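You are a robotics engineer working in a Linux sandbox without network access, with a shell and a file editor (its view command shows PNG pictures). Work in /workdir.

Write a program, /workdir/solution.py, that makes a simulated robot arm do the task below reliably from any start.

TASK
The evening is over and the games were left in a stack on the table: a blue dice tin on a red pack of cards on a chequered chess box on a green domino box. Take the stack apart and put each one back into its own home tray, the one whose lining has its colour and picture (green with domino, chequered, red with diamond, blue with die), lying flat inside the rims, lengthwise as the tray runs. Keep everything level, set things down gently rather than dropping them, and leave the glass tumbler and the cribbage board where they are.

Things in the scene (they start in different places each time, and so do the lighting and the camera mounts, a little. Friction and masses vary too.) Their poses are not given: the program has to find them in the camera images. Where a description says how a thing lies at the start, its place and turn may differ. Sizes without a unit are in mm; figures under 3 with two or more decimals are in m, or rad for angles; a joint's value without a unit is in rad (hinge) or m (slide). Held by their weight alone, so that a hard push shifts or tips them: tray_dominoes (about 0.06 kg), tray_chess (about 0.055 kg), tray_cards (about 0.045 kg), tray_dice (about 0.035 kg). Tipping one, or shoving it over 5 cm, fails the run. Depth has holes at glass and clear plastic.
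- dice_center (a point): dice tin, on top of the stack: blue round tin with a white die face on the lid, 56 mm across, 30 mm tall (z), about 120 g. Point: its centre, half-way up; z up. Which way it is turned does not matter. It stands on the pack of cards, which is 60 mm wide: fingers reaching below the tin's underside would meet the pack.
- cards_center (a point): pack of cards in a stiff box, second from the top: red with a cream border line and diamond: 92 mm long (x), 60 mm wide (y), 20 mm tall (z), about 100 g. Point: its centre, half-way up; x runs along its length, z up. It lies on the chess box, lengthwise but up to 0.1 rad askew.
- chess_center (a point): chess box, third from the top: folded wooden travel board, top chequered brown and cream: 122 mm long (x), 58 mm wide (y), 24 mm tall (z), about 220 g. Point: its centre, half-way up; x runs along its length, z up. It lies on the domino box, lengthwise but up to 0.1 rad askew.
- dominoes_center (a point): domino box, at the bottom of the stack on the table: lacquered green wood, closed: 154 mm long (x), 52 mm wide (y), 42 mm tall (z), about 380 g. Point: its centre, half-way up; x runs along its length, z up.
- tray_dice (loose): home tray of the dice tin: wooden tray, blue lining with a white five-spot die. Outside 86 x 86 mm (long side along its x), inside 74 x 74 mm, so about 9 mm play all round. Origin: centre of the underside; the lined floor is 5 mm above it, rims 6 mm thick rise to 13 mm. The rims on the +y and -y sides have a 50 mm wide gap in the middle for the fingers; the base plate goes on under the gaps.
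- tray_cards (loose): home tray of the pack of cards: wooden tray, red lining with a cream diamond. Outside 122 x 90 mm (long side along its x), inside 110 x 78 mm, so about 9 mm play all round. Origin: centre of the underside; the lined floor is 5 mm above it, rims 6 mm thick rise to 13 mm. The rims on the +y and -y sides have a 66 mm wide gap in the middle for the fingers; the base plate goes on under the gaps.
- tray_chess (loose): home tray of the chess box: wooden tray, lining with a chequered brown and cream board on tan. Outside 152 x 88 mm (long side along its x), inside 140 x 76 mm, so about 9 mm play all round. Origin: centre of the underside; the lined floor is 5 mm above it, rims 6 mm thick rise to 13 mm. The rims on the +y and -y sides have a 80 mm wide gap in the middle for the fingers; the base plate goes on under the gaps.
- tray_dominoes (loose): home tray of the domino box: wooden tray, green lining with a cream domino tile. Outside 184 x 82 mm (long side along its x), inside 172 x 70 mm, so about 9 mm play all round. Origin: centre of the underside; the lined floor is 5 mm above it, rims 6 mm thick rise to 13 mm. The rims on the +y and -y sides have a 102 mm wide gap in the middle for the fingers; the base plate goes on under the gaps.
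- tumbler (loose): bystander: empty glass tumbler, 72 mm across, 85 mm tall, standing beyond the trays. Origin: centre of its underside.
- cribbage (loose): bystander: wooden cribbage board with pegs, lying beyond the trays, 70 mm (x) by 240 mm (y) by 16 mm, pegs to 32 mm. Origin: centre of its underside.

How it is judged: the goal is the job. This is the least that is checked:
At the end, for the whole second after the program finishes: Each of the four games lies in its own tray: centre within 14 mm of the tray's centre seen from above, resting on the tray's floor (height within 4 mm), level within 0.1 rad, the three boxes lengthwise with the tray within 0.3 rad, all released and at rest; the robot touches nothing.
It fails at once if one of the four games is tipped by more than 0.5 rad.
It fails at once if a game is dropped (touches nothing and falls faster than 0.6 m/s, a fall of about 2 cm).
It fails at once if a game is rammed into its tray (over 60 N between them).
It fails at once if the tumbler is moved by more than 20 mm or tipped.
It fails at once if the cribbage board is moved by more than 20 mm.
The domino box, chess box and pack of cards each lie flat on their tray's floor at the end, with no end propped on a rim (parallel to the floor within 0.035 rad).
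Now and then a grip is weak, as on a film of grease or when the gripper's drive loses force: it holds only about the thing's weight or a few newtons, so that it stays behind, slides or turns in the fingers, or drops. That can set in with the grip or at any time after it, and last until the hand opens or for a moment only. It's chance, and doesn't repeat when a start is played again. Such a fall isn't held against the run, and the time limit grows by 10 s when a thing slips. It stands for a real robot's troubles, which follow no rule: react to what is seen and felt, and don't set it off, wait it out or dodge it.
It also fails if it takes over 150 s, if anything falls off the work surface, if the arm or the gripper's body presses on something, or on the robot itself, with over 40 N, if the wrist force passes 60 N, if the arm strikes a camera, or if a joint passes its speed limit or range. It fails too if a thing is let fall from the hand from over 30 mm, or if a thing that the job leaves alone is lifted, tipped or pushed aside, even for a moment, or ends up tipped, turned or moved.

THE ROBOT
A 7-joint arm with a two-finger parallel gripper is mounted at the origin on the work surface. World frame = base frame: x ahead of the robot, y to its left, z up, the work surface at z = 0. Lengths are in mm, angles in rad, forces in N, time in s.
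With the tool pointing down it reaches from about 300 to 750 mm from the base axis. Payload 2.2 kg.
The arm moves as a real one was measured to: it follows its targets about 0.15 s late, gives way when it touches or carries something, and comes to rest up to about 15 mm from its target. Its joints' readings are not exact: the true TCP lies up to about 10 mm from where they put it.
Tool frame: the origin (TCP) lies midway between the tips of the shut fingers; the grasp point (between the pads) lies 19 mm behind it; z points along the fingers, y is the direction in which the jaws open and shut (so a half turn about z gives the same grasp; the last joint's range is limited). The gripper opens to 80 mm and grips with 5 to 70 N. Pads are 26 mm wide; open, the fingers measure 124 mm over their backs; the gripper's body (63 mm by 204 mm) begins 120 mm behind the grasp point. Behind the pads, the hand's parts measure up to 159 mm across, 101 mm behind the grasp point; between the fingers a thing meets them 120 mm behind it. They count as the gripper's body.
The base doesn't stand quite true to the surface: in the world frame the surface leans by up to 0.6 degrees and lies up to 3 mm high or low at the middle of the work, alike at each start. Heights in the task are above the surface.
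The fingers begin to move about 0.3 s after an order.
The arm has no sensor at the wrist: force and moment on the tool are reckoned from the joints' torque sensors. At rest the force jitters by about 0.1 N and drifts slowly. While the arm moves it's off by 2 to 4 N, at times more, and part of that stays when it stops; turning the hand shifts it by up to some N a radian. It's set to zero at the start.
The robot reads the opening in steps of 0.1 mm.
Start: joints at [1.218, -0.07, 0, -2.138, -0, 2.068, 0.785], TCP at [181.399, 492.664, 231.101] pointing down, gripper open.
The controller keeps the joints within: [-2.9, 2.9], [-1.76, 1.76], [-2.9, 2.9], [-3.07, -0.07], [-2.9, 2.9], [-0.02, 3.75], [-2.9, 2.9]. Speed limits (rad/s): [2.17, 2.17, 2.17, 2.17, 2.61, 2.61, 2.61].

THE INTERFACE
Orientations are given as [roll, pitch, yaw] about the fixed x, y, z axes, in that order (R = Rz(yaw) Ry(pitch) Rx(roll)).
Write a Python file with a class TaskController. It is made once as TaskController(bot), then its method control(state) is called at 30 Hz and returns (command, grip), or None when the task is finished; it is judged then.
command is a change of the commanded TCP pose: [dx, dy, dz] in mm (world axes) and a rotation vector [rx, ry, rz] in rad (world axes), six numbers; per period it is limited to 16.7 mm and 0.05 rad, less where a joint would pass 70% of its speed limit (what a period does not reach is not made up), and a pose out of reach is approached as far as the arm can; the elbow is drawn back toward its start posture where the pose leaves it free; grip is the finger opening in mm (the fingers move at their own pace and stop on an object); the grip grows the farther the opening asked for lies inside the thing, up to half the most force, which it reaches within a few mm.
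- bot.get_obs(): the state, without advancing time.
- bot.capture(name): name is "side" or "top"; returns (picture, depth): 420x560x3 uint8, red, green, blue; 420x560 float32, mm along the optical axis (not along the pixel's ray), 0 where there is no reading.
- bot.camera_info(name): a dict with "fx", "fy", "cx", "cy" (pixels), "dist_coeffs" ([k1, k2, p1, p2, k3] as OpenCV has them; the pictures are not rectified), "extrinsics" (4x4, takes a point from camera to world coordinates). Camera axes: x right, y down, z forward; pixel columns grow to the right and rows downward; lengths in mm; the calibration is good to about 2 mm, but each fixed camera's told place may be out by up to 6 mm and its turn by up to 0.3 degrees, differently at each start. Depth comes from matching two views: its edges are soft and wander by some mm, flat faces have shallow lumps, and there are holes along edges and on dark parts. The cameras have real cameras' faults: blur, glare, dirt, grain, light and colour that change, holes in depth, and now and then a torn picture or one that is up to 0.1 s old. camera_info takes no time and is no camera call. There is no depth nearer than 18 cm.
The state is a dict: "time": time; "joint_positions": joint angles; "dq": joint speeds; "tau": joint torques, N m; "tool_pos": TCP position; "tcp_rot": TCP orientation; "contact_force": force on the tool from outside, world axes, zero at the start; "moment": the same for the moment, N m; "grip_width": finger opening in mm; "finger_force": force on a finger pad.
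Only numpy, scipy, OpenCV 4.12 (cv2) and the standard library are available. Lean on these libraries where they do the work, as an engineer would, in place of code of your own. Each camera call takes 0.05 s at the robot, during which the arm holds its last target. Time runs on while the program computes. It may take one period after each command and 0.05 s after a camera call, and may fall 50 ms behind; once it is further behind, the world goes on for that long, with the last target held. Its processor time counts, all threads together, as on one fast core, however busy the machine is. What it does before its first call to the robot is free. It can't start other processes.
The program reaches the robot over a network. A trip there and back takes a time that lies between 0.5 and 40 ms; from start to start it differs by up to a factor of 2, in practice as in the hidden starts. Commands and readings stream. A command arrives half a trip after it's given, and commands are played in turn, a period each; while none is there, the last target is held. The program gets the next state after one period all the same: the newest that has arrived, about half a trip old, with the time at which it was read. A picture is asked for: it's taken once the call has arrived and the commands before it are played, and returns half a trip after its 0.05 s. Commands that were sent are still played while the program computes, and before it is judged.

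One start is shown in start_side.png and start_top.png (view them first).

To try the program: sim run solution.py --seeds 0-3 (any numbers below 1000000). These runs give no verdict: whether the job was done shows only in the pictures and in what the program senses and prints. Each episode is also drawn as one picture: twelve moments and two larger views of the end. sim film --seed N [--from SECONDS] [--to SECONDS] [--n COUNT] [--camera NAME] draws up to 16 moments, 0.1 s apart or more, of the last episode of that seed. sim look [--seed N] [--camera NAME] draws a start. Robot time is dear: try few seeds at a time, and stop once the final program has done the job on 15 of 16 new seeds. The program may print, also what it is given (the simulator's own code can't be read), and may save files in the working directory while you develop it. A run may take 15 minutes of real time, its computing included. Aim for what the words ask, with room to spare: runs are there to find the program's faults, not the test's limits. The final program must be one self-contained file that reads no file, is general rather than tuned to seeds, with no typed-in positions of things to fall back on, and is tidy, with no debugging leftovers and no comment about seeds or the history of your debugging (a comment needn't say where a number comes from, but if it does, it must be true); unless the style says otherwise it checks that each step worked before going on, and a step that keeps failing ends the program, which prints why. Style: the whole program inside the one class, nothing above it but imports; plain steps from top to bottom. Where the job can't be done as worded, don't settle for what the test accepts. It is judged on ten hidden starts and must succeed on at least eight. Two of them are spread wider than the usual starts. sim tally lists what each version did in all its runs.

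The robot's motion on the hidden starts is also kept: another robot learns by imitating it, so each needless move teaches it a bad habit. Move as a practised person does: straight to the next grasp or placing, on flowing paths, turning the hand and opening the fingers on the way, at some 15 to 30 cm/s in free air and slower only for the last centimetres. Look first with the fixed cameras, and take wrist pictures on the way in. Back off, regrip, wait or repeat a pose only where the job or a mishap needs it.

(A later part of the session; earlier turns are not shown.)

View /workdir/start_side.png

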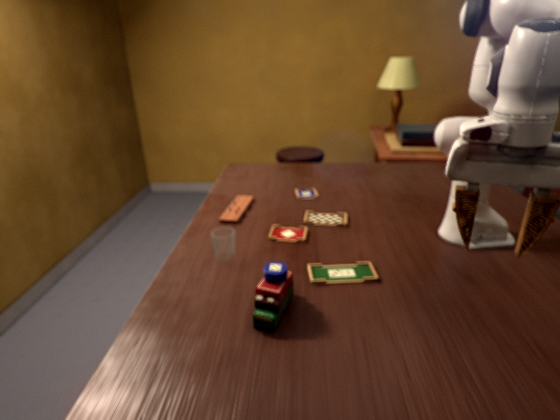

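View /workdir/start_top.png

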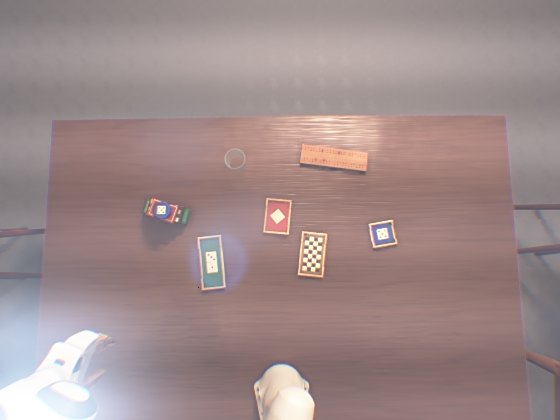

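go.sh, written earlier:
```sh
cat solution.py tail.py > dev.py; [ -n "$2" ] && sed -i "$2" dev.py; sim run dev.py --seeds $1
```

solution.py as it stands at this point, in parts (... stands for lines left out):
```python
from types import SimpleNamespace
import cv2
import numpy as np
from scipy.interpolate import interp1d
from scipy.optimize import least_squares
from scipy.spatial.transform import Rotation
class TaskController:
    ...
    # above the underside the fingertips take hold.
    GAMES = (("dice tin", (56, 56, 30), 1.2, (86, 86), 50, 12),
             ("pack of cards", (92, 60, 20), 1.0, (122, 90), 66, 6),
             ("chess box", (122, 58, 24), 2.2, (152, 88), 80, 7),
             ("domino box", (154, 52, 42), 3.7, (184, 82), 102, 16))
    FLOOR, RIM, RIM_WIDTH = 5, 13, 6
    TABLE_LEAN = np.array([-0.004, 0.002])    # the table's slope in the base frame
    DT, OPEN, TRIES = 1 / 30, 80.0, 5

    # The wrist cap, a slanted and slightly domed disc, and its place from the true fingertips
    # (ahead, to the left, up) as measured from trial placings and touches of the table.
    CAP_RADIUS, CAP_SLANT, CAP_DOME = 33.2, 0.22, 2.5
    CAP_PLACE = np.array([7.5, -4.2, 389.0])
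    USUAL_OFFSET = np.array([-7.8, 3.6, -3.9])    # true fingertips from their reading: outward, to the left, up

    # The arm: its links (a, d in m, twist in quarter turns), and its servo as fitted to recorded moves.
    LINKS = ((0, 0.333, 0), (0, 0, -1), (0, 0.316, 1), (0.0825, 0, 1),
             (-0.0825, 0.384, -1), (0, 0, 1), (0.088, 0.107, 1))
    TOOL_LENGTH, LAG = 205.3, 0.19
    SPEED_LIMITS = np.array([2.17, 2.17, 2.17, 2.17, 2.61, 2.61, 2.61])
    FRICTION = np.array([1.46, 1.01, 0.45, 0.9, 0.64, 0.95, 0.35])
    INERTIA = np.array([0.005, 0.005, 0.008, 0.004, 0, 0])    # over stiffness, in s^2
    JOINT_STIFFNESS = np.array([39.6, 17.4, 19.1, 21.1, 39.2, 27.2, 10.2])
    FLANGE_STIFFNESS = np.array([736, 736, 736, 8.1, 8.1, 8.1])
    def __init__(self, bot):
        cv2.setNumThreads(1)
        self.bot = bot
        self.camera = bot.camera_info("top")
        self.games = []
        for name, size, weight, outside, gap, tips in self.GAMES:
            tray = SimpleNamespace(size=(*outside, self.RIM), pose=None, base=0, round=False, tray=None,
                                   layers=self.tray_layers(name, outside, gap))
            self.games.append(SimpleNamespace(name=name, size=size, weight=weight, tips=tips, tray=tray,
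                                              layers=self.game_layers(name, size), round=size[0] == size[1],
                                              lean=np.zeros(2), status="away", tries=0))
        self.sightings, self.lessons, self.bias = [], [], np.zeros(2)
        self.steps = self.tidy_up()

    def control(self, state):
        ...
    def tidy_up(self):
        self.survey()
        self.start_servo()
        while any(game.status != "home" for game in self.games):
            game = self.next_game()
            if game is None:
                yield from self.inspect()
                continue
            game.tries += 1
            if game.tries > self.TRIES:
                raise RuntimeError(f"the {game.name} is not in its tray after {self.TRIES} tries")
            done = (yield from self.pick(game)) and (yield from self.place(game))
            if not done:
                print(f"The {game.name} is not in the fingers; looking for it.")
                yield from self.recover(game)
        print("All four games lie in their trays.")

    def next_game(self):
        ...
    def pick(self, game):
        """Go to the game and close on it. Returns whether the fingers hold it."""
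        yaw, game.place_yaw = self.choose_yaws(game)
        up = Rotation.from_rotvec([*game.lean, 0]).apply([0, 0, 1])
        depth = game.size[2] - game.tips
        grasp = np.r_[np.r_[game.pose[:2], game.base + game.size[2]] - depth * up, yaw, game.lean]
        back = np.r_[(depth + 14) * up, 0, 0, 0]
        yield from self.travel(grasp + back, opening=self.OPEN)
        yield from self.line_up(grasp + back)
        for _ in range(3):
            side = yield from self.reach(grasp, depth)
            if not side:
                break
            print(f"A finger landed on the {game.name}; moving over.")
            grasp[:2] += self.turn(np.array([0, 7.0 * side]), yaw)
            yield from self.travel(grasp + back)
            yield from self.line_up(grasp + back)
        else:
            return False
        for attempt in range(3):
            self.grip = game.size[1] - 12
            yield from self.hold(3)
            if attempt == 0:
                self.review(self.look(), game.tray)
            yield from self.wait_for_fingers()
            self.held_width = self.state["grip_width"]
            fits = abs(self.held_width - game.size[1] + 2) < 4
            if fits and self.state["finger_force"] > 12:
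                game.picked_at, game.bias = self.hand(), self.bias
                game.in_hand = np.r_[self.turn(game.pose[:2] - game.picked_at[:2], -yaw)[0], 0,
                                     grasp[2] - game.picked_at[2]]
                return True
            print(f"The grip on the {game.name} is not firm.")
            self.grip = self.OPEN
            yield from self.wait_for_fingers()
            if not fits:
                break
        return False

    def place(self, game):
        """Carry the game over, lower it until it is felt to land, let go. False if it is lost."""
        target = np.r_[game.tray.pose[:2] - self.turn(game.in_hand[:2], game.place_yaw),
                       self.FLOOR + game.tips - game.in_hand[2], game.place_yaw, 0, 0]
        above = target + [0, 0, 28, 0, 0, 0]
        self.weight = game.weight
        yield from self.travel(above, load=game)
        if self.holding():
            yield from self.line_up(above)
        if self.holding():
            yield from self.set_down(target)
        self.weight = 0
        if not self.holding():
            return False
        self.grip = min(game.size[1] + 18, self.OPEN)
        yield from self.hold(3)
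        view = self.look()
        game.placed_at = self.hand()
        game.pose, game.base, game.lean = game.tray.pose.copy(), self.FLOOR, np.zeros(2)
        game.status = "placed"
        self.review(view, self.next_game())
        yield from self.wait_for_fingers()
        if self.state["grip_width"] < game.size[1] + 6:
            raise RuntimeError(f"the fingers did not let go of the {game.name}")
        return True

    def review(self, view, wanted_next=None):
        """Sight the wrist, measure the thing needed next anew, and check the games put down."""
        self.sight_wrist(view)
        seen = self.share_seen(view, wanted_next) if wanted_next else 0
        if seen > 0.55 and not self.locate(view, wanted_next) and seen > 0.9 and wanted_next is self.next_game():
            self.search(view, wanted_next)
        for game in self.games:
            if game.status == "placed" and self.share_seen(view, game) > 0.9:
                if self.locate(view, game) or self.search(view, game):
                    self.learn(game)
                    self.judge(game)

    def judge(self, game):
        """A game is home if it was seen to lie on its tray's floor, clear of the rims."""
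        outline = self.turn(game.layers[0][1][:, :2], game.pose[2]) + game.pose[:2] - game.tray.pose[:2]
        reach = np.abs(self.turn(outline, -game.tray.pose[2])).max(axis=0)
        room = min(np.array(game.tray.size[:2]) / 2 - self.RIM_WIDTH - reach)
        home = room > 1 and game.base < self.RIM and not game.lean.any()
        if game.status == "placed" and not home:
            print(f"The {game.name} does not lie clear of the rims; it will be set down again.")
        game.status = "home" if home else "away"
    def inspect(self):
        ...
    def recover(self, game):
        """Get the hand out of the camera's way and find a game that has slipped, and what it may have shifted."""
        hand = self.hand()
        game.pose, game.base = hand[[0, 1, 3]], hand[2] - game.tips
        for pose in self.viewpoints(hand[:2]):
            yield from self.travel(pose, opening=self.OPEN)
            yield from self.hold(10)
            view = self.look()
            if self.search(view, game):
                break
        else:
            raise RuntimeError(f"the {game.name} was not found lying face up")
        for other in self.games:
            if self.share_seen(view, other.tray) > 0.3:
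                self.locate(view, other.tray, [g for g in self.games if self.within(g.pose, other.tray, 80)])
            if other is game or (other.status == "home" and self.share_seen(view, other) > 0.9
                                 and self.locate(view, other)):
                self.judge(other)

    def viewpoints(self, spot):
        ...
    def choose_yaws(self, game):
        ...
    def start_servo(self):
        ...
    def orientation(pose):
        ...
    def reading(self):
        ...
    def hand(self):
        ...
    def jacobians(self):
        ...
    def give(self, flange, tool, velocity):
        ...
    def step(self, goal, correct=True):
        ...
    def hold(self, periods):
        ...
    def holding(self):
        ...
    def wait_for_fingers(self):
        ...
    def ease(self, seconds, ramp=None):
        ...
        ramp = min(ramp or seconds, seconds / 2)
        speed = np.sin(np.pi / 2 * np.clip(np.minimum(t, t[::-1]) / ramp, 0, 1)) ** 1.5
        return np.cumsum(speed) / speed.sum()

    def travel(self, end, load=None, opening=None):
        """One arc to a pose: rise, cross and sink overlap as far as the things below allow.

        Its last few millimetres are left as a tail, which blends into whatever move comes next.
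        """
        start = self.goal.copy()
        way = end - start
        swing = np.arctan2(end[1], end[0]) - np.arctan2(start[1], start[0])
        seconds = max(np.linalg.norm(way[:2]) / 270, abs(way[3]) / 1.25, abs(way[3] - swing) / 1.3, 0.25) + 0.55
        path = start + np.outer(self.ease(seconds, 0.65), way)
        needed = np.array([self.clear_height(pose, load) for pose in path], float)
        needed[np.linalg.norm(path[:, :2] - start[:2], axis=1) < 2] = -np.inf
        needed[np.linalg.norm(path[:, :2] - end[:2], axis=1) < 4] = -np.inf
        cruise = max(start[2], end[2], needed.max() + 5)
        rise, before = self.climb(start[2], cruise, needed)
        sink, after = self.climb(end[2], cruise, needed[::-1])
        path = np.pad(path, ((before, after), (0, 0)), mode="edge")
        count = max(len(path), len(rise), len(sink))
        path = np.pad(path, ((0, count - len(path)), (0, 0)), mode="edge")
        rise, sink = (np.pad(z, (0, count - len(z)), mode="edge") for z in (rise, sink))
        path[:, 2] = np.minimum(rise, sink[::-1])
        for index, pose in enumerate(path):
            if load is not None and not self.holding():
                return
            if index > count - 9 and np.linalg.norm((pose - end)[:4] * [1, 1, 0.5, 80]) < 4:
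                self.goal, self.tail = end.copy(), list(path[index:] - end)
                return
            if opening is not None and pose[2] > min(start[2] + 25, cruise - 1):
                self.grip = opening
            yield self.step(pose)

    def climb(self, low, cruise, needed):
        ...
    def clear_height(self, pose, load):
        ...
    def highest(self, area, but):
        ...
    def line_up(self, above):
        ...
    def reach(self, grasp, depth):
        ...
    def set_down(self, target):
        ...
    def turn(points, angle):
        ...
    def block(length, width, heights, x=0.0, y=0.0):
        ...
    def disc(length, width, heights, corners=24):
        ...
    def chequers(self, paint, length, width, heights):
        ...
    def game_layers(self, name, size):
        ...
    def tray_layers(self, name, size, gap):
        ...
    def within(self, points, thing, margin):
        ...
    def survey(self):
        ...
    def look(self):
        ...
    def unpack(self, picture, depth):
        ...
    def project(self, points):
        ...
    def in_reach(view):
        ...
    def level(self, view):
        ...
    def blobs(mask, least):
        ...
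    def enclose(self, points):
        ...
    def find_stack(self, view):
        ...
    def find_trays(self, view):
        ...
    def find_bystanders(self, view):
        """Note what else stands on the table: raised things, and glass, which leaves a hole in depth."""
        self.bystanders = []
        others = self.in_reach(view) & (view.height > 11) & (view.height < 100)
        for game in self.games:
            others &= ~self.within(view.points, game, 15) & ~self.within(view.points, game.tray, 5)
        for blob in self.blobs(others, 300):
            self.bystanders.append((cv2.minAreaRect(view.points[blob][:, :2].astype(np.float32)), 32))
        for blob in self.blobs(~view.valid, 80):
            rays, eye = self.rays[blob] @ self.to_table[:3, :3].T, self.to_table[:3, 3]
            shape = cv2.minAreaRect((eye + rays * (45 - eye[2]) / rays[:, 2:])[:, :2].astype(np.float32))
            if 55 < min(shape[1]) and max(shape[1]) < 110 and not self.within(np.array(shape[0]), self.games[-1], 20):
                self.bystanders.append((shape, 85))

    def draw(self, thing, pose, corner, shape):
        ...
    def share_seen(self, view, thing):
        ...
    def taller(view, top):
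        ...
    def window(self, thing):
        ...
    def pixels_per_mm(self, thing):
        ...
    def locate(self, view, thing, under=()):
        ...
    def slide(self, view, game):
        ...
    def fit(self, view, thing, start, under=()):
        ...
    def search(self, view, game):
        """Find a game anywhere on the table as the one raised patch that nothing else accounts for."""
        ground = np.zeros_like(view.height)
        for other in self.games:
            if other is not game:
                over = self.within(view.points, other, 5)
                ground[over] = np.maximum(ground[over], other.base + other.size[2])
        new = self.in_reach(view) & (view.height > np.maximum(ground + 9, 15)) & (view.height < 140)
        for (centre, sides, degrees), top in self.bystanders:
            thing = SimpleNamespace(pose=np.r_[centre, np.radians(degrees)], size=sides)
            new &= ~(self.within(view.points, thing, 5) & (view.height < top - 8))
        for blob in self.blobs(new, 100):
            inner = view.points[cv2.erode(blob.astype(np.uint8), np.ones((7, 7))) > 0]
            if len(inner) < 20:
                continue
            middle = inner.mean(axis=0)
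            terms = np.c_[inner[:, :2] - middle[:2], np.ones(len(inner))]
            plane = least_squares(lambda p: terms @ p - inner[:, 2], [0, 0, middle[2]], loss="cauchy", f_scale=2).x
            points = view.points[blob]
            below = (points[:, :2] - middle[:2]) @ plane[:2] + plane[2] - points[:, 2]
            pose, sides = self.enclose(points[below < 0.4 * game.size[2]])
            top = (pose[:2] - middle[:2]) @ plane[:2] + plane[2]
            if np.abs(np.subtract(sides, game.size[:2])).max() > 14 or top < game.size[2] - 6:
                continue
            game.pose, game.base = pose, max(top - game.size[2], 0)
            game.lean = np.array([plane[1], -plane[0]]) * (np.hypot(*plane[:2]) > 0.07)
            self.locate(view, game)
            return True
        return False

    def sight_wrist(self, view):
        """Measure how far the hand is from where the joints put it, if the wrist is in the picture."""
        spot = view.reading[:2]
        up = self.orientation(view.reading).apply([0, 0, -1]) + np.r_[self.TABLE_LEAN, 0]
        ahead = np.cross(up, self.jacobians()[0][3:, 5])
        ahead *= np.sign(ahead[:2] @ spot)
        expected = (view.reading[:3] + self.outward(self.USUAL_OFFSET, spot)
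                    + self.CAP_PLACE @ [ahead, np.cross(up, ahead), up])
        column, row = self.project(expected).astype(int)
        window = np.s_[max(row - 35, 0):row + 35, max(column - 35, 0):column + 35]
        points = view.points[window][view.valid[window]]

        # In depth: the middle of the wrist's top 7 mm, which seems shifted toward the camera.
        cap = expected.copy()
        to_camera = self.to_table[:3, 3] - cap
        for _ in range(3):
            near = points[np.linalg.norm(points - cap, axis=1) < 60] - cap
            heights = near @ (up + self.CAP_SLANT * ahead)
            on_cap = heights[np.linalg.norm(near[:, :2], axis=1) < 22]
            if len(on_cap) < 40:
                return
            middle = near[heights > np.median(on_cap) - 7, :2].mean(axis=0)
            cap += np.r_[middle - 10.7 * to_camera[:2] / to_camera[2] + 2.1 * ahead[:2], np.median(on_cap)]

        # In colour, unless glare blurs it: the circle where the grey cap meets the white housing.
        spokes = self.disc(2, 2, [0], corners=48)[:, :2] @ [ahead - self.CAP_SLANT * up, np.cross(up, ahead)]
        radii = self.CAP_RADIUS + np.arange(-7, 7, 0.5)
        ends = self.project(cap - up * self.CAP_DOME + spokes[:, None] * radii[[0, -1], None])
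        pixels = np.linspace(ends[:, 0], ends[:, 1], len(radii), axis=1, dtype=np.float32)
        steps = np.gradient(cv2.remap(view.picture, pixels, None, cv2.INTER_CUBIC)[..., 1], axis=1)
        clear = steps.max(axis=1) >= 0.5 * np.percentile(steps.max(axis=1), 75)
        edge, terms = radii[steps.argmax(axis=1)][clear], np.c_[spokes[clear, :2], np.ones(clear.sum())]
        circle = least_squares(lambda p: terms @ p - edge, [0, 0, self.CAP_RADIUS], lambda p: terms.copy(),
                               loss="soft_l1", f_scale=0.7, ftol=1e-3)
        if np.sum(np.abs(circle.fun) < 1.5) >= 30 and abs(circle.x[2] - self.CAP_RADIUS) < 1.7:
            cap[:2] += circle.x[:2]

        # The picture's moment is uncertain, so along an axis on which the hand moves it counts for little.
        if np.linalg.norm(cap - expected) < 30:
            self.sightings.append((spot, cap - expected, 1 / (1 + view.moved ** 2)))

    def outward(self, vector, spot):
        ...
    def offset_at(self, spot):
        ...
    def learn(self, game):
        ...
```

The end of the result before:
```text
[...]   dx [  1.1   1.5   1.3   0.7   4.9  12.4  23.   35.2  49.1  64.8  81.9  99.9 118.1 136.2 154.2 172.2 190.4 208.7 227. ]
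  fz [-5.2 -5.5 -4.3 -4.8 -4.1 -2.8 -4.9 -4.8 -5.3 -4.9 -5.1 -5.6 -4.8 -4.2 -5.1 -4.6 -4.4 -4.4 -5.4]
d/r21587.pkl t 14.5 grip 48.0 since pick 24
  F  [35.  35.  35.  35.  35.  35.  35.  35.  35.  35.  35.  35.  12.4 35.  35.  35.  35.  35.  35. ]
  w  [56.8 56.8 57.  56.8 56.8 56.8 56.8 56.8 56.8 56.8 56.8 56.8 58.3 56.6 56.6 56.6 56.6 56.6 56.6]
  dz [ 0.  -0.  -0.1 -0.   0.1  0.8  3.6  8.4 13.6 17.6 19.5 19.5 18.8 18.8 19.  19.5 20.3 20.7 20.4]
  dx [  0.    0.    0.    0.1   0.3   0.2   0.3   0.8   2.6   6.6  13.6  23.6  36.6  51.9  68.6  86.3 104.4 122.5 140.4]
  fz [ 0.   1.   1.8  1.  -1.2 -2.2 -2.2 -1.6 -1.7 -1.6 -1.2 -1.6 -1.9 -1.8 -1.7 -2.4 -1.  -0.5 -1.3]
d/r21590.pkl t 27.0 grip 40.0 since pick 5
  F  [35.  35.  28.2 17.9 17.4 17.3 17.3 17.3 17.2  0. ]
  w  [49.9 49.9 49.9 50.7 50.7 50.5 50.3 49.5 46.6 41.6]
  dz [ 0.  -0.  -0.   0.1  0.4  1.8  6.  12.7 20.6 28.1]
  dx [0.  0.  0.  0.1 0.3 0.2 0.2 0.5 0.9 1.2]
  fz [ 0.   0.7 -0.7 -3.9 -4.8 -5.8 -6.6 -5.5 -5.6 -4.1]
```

```bash
cd /workdir && cp solution.py v11.py && python3 - <<'E'
s=open('solution.py').read()
def r(a,b):
    global s
    assert s.count(a)==1,a
    s=s.replace(a,b)
r("""    DT, OPEN, TRIES = 1 / 30, 80.0, 5
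""","""    DT, OPEN, TRIES = 1 / 30, 80.0, 5
    FIRM = 25    # least finger force (N) of a sound grip
""")
r("""lean=np.zeros(2), status="away", tries=0))""","""lean=np.zeros(2), face_up=True, status="away", tries=0))""")
r("""        print("All four games lie in their trays.")
""","""        for game in self.games:
            if not game.face_up:
                raise RuntimeError(f"all games are in their trays, but the {game.name} seems to lie face down")
        print("All four games lie in their trays.")
""")
r("""        else:
            return False
        for attempt in range(3):
            self.grip = game.size[1] - 12
""","""        else:
            return False
        game.grasp = grasp
        return (yield from self.take_hold(game))

    def take_hold(self, game):
        \"\"\"Close the fingers, and check the grip by its width and force.\"\"\"
        for attempt in range(3):
            self.grip = game.size[1] - 12
""")
r("""self.state["finger_force"] > 12:""","""self.state["finger_force"] > self.FIRM:""")
r("""game.picked_at[:2], -yaw)[0], 0,
                                     grasp[2] - game.picked_at[2]]""","""game.picked_at[:2], -game.grasp[3])[0], 0,
                                     game.grasp[2] - game.picked_at[2]]""")
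r("""        target = np.r_[game.tray.pose[:2] - self.turn(game.in_hand[:2], game.place_yaw),
                       self.FLOOR + game.tips - game.in_hand[2], game.place_yaw, 0, 0]
        above = target + [0, 0, 28, 0, 0, 0]
        self.weight = game.weight
        yield from self.travel(above, load=game)
        if self.holding():
""","""        for _ in range(self.TRIES):
            target = np.r_[game.tray.pose[:2] - self.turn(game.in_hand[:2], game.place_yaw),
                           self.FLOOR + game.tips - game.in_hand[2], game.place_yaw, 0, 0]
            above = target + [0, 0, 28, 0, 0, 0]
            self.weight, resting = game.weight, self.state["contact_force"][2]
            if (yield from self.travel(above, load=game)) or not self.holding():
                break
            print(f"The grip on the {game.name} weakens; putting it back to take hold anew.")
            if not (yield from self.regrip(game, resting)):
                return False
        else:
            raise RuntimeError(f"the grip on the {game.name} keeps weakening")
        if self.holding():
""")
r("""    def review(self, view, wanted_next=None):
""","""    def regrip(self, game, resting):
        \"\"\"Lower a game just lifted to where it lay, and grip it again. Returns whether the fingers hold it.\"\"\"
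        start, self.weight = self.goal.copy(), 0
        for share in np.r_[self.ease(0.25 + abs(start[2] - game.grasp[2]) / 60), np.ones(15)]:
            if not self.holding():
                return False
            if self.state["contact_force"][2] - resting > 8 or (share == 1 and self.hand()[2] < game.grasp[2] + 3):
                break
            yield self.step(start + share * (game.grasp - start))
        self.grip = min(game.size[1] + 18, self.OPEN)
        yield from self.wait_for_fingers()
        if self.hand()[2] > game.grasp[2] + 3 and (yield from self.reach(game.grasp, game.size[2] - game.tips)):
            return False
        return (yield from self.take_hold(game))

    def review(self, view, wanted_next=None):
""")
r("""        Its last few millimetres are left as a tail, which blends into whatever move comes next.
""","""        Its last few millimetres are left as a tail, which blends into whatever move comes next.
        Breaks off, returning False, if the load is lost, or if its grip weakens before the crossing.
""")
r("""            if load is not None and not self.holding():
                return
""","""            weak = self.state["finger_force"] < self.FIRM and np.linalg.norm(pose[:2] - start[:2]) < 8
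            if load is not None and (weak or not self.holding()):
                return False
""")
r("""list(path[index:] - end)
                return
""","""list(path[index:] - end)
                break
""")
r("""                self.grip = opening
            yield self.step(pose)
""","""                self.grip = opening
            yield self.step(pose)
        return True
""")
r("""            self.locate(view, game)
            return True
        return False
""","""            self.locate(view, game)
            game.face_up = self.pattern_contrast(view, game) > 10
            return True
        return False

    def pattern_contrast(self, view, game):
        \"\"\"How much the pattern on a game's top stands out from the rest of it, in grey levels.\"\"\"
        corner, shape, window = self.window(game)
        shares = self.draw(game, game.pose, corner, shape)
        pattern, plain = (np.average(view.picture[window][..., 1], weights=share ** 4)
                          for share in (shares[..., 3], shares[..., 2] + shares[..., 4]))
        return abs(pattern - plain)
""")
r("was not found lying face up","was not found lying flat")
open('solution.py','w').write(s)
E
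awk 'length>120' solution.py
cat > o12.py <<'E'
import pickle,glob,os,numpy as np,cv2
from types import SimpleNamespace as N
from solution import TaskController as T
res={}; minF=[]
for f in sorted(glob.glob('d/r*.pkl'),key=os.path.getmtime)[-20:]:
    D=pickle.load(open(f,'rb'))
    t=T(N(camera_info=lambda n:D['cam'])); c=D['cam']
    t.lens=np.array([[c['fx'],0,c['cx']],[0,c['fy'],c['cy']],[0,0,1]]); t.to_table=D['T']; t.rays=np.zeros((420,560,3))
    L=D['log']; minF+=[L[i][0]['finger_force'] for i in range(1,len(L)) if L[i-1][1]=='wait_for_fingers' and L[i][1]=='travel' and L[i][5]<50]
    for nm,k,p,base,pose,sc in D['fits']:
        g=[g for g in t.games if g.name[:5]==nm]
        if not g or pose is None or k<3: continue
        g=g[0]; g.pose,g.base=pose,base
        res.setdefault(nm,[]).append(t.pattern_contrast(N(picture=D['pics'][k][0].astype(np.float32)),g))
for k,v in res.items(): print(k,len(v),np.sort(v)[:8].round(),np.median(v).round())
print(np.sort(minF)[:10],len(minF))
im=cv2.imread('pics/film_65_114.png'); print(im[675+120+95:675+120+107,70+146:70+161,1])
E
python3 o12.py
```

```text
Traceback (most recent call last):
  File "/workdir/o12.py", line 10, in <module>
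    for nm,k,p,base,pose,sc in D['fits']:
        ^^^^^^^^^^^^^^^^^^^
ValueError: too many values to unpack (expected 6)
```

```bash
cd /workdir && sed -i "s/for nm,k,p,base,pose,sc in D\['fits'\]/for nm,k,p,base,pose,*sc in D['fits']/" o12.py && python3 o12.py
```

```text
pack  46 [38. 44. 46. 53. 55. 65. 65. 93.] 119.0
dice  31 [ 31.  61.  62.  73.  79.  80.  92. 113.] 122.0
chess 45 [42. 45. 49. 65. 69. 81. 88. 88.] 120.0
domin 41 [ 1.  1.  1.  3. 10. 11. 14. 18.] 45.0
[34.61766466 34.62049076 34.80723873 34.85669464 34.86897244 34.90544602
 34.91048813 34.92320001 34.92334932 34.92890954] 89
[[122 123 127 124 123 122 120 118 119 120 120 120 105  80  83]
 [121 124 121 121 118 119 118 120 120 119 120 120 115  94  73]
 [123 122 121 120 118 119 119 118 119 119 120 121 122 104  69]
 [122 119 120 119 119 120 118 118 118 118 119 120 121 113  74]
 [118 120 118 117 119 119 120 118 117 120 119 120 120 116  82]
 [120 118 121 120 119 118 120 118 118 118 121 122 122 115  82]
 [117 121 118 120 120 121 118 117 117 116 119 119 121 115  80]
 [119 119 117 120 121 117 117 118 120 118 119 119 122 109  70]
 [116 120 119 117 120 118 120 118 122 116 123 121 120  99  59]
 [118 119 121 120 121 121 123 120 122 122 123 121 109  79  44]
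 [114 118 121 122 123 122 122 122 126 124 127 120  89  50  38]
 [109 116 118 120 123 126 123 124 125 124 117  98  62  39  37]]
```

```bash
cd /workdir && cat >> o12.py <<'E'
tiles=[]
for f in sorted(glob.glob('d/r*.pkl'),key=os.path.getmtime)[-20:]:
    D=pickle.load(open(f,'rb')); t=T(N(camera_info=lambda n:D['cam'])); c=D['cam']
    t.lens=np.array([[c['fx'],0,c['cx']],[0,c['fy'],c['cy']],[0,0,1]]); t.to_table=D['T']; t.rays=np.zeros((420,560,3))
    for nm,k,p,base,pose,*sc in D['fits']:
        if nm!='domin' or pose is None or k<3: continue
        g=t.games[3]; g.pose,g.base=pose,base; P=D['pics'][k][0]
        v=t.pattern_contrast(N(picture=P.astype(np.float32)),g)
        if v<25:
            w=P[t.window(g)[2]]; u=cv2.resize(w[...,::-1],(240,240)); cv2.putText(u,'%d'%v,(5,25),0,.8,(0,255,255),2); tiles.append(u)
tiles+=[tiles[0]*0]*(-len(tiles)%5)
cv2.imwrite('d/z.png',np.vstack([np.hstack(tiles[i:i+5]) for i in range(0,len(tiles),5)]))
E
python3 o12.py >/dev/null
```

View /workdir/d/z.png

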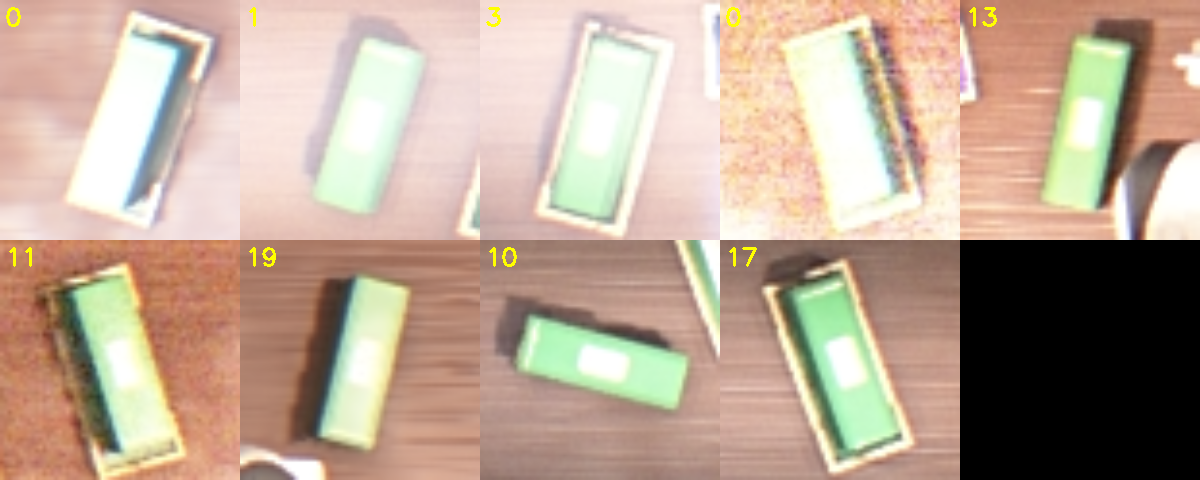

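```bash
cd /workdir && python3 - <<'E'
s=open('solution.py').read()
a=s.index("    def pattern_contrast"); b=s.index("    def sight_wrist")
s=s[:a]+'''    def looks_plain(self, view, game):
        """Whether the pattern is missing from a game's top, and glare does not explain it."""
        corner, shape, window = self.window(game)
        shares = self.draw(game, game.pose, corner, shape)
        pattern, ground = (np.average(view.picture[window].reshape(-1, 3), axis=0, weights=share.ravel() ** 4)
                           for share in (shares[..., 3], shares[..., 2] + shares[..., 4]))
        return np.abs(pattern - ground).max() < 15 and ground.min() < 220

'''+s[b:]
s=s.replace("game.face_up = self.pattern_contrast(view, game) > 10","game.face_down = self.looks_plain(view, game)").replace("face_up=True","face_down=False").replace("if not game.face_up:","if game.face_down:")
open('solution.py','w').write(s)
o=open('o12.py').read(); o=o[:o.index('for k,v in res')].replace('pattern_contrast','looks_plain')+"print({k:(len(v),int(sum(v))) for k,v in res.items()})\n"
open('o12.py','w').write(o)
E
python3 o12.py
cat >> tail.py <<'E'
FAKE = False
if FAKE:
    _c=TaskController.control
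    def control(s,st):
        for i,g in enumerate(s.games):
            if s.weight==g.weight if hasattr(s,'weight') else False:
                if not hasattr(g,'n'): g.n=0; g.at=[3,10,15,19][(i+int(abs(s.games[0].tray.pose[0])))%4]
                g.n+=1
                if g.at<=g.n<g.at+2: st=dict(st,finger_force=12.); print('  FAKE',g.name,g.n,'%.1f'%st['time'])
        return _c(s,st)
    TaskController.control=control
_wrap('regrip')
E
export OMP_NUM_THREADS=1; sh go.sh 24-25 's/FAKE = False/FAKE = True/'
```

```text
{'pack ': (46, 0), 'dice ': (31, 0), 'chess': (45, 0), 'domin': (41, 0)}
seed 24: ran (49.36 s, 0.97 s of it while the program computed)
  peaks (forces smoothed over 0.04 s; joint_speed as a share of its limit): {'wrist_N': 5.97, 'joint_speed': 0.52}
  printed:
    6.4 pick dice tin err [ 2.5 -0.4 -1.   0.1  0.3 -0.7] w 53.0 F 35.0 off [-7.4 17.4 -6.5]
      FAKE dice tin 15 6.9
      FAKE dice tin 16 7.0
    10.8   place err [ 0.5  0.1  1.8  0.4 -0.3 -0.5] off [-13.    5.2  -6.3]
          CHECK dice tin home [-1.1 -0.5  0. ] 0.95 bias [ 0.1 -0.2]
    15.2 pick pack of cards err [ 1.2  0.3 -0.4  0.1  0.6 -0.4] w 57.7 F 35.0 off [-6.9 17.  -6.5]
      FAKE pack of cards 19 15.9
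      FAKE pack of cards 20 15.9
    18.4   place err [ 1.7  0.3  1.   0.   0.5 -1.1] off [-6.  19.1 -6.3]
    21.4 pick chess box err [ 0.  -0.4 -0.1  0.6  0.  -0.2] w 55.8 F 34.9 off [-6.9 17.  -6.1]
      FAKE chess box 3 21.5
    The grip on the chess box weakens; putting it back to take hold anew.
      FAKE chess box 4 22.9
    The grip on the chess box weakens; putting it back to take hold anew.
    The grip on the chess box weakens; putting it back to take hold anew.
          CHECK pack of cards home [ 2.1  0.2 -0. ] 0.92 bias [ 0.2 -0.2]
    29.6   place err [ 0.9 -0.   0.2  0.1 -0.1 -0.6] off [-12.3  10.4  -6.3]
          CHECK chess box home [0.8 0.6 0.7] 0.89 bias [ 0.2 -0. ]
    33.2 pick domino box err [ 0.3 -0.5  0.   0.2 -0.4 -0.1] w 49.6 F 35.0 off [-7.1 16.6 -6.1]
      FAKE domino box 10 33.6
    The grip on the domino box weakens; putting it back to take hold anew.
    The domino box is not in the fingers; looking for it.
          CHECK dice tin home [-1.1 -0.8 -0. ] 0.95 bias [ 0.2 -0. ]
          CHECK pack of cards home [ 2.3  0.6 -0.3] 0.92 bias [ 0.2 -0. ]
          CHECK chess box home [0.8 0.9 0.8] 0.89 bias [ 0.2 -0. ]
          CHECK domino box away [ 253.3 -719.2  145.8] 0.92 bias [ 0.2 -0. ]
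    39.1 pick domino box err [ 0.6 -0.  -0.1 -0.2  0.1 -0.4] w 49.6 F 35.0 off [-7.  16.7 -6. ]
      FAKE domino box 11 39.1
    The grip on the domino box weakens; putting it back to take hold anew.
    45.7   place err [ 1.3  0.6  2.9  0.1 -0.5 -1.3] off [-12.1   1.7  -6.7]
          CHECK domino box home [-1.8  2.3 -0.2] 0.9 bias [0.3 0.6]
    All four games lie in their trays.
    log 26727
seed 25: ran (45.18 s, 0.51 s of it while the program computed)
  peaks (forces smoothed over 0.04 s; joint_speed as a share of its limit): {'wrist_N': 5.28, 'joint_speed': 0.49}
  printed:
    5.8 pick dice tin err [ 2.4  0.1 -1.7  0.   0.4 -0.7] w 53.2 F 35.0 off [-8.2  8.  -4.3]
      FAKE dice tin 10 6.2
    The grip on the dice tin weakens; putting it back to take hold anew.
      FAKE dice tin 11 7.9
    The grip on the dice tin weakens; putting it back to take hold anew.
    The grip on the dice tin weakens; putting it back to take hold anew.
    The grip on the dice tin weakens; putting it back to take hold anew.
    16.9   place err [ 1.6 -0.4  1.5  0.3 -0.7 -1. ] off [-13.8  -1.8  -4.3]
          CHECK dice tin home [-0.1 -0.   0. ] 0.92 bias [-0.   0.6]
    21.0 pick pack of cards err [ 1.3  0.3 -0.5  0.1  0.3 -0.4] w 56.8 F 35.0 off [-8.   7.8 -4.2]
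      FAKE pack of cards 15 21.5
      FAKE pack of cards 16 21.5
    24.1   place err [ 2.1 -0.8  0.5  0.   0.2 -1.1] off [-3.7  9.7 -4.3]
          CHECK pack of cards home [ 3.2 -1.9  0.2] 0.91 bias [0.5 0.4]
    27.1 pick chess box err [ 0.4 -0.6 -0.6  0.3 -0.1 -0.2] w 55.2 F 35.0 off [-7.8  8.3 -4.4]
      FAKE chess box 19 27.7
      FAKE chess box 20 27.8
    31.1   place err [ 1.6  0.9  0.   0.1  0.3 -0.9] off [-13.2  -0.8  -5.2]
          CHECK chess box home [ 3.6 -1.9 -0.4] 0.89 bias [ 0.6 -0.4]
    35.3 pick domino box err [ 0.7 -0.4 -0.3  0.1  0.5 -0.6] w 49.8 F 35.0 off [-7.5  7.7 -4.4]
      FAKE domino box 3 35.4
    The grip on the domino box weakens; putting it back to take hold anew.
      FAKE domino box 4 36.9
    The grip on the domino box weakens; putting it back to take hold anew.
    41.9   place err [ 2.3  0.6 -0.2  0.1  0.2 -1. ] off [-11.8   1.5  -4.8]
          CHECK domino box home [ 3.  -0.6 -0.1] 0.87 bias [ 0.7 -0.5]
    All four games lie in their trays.
    log 26728
seed 24 drawn, picture: /workdir/pics/film_67_24.png
seed 25 drawn, picture: /workdir/pics/film_67_25.png
2 run
```

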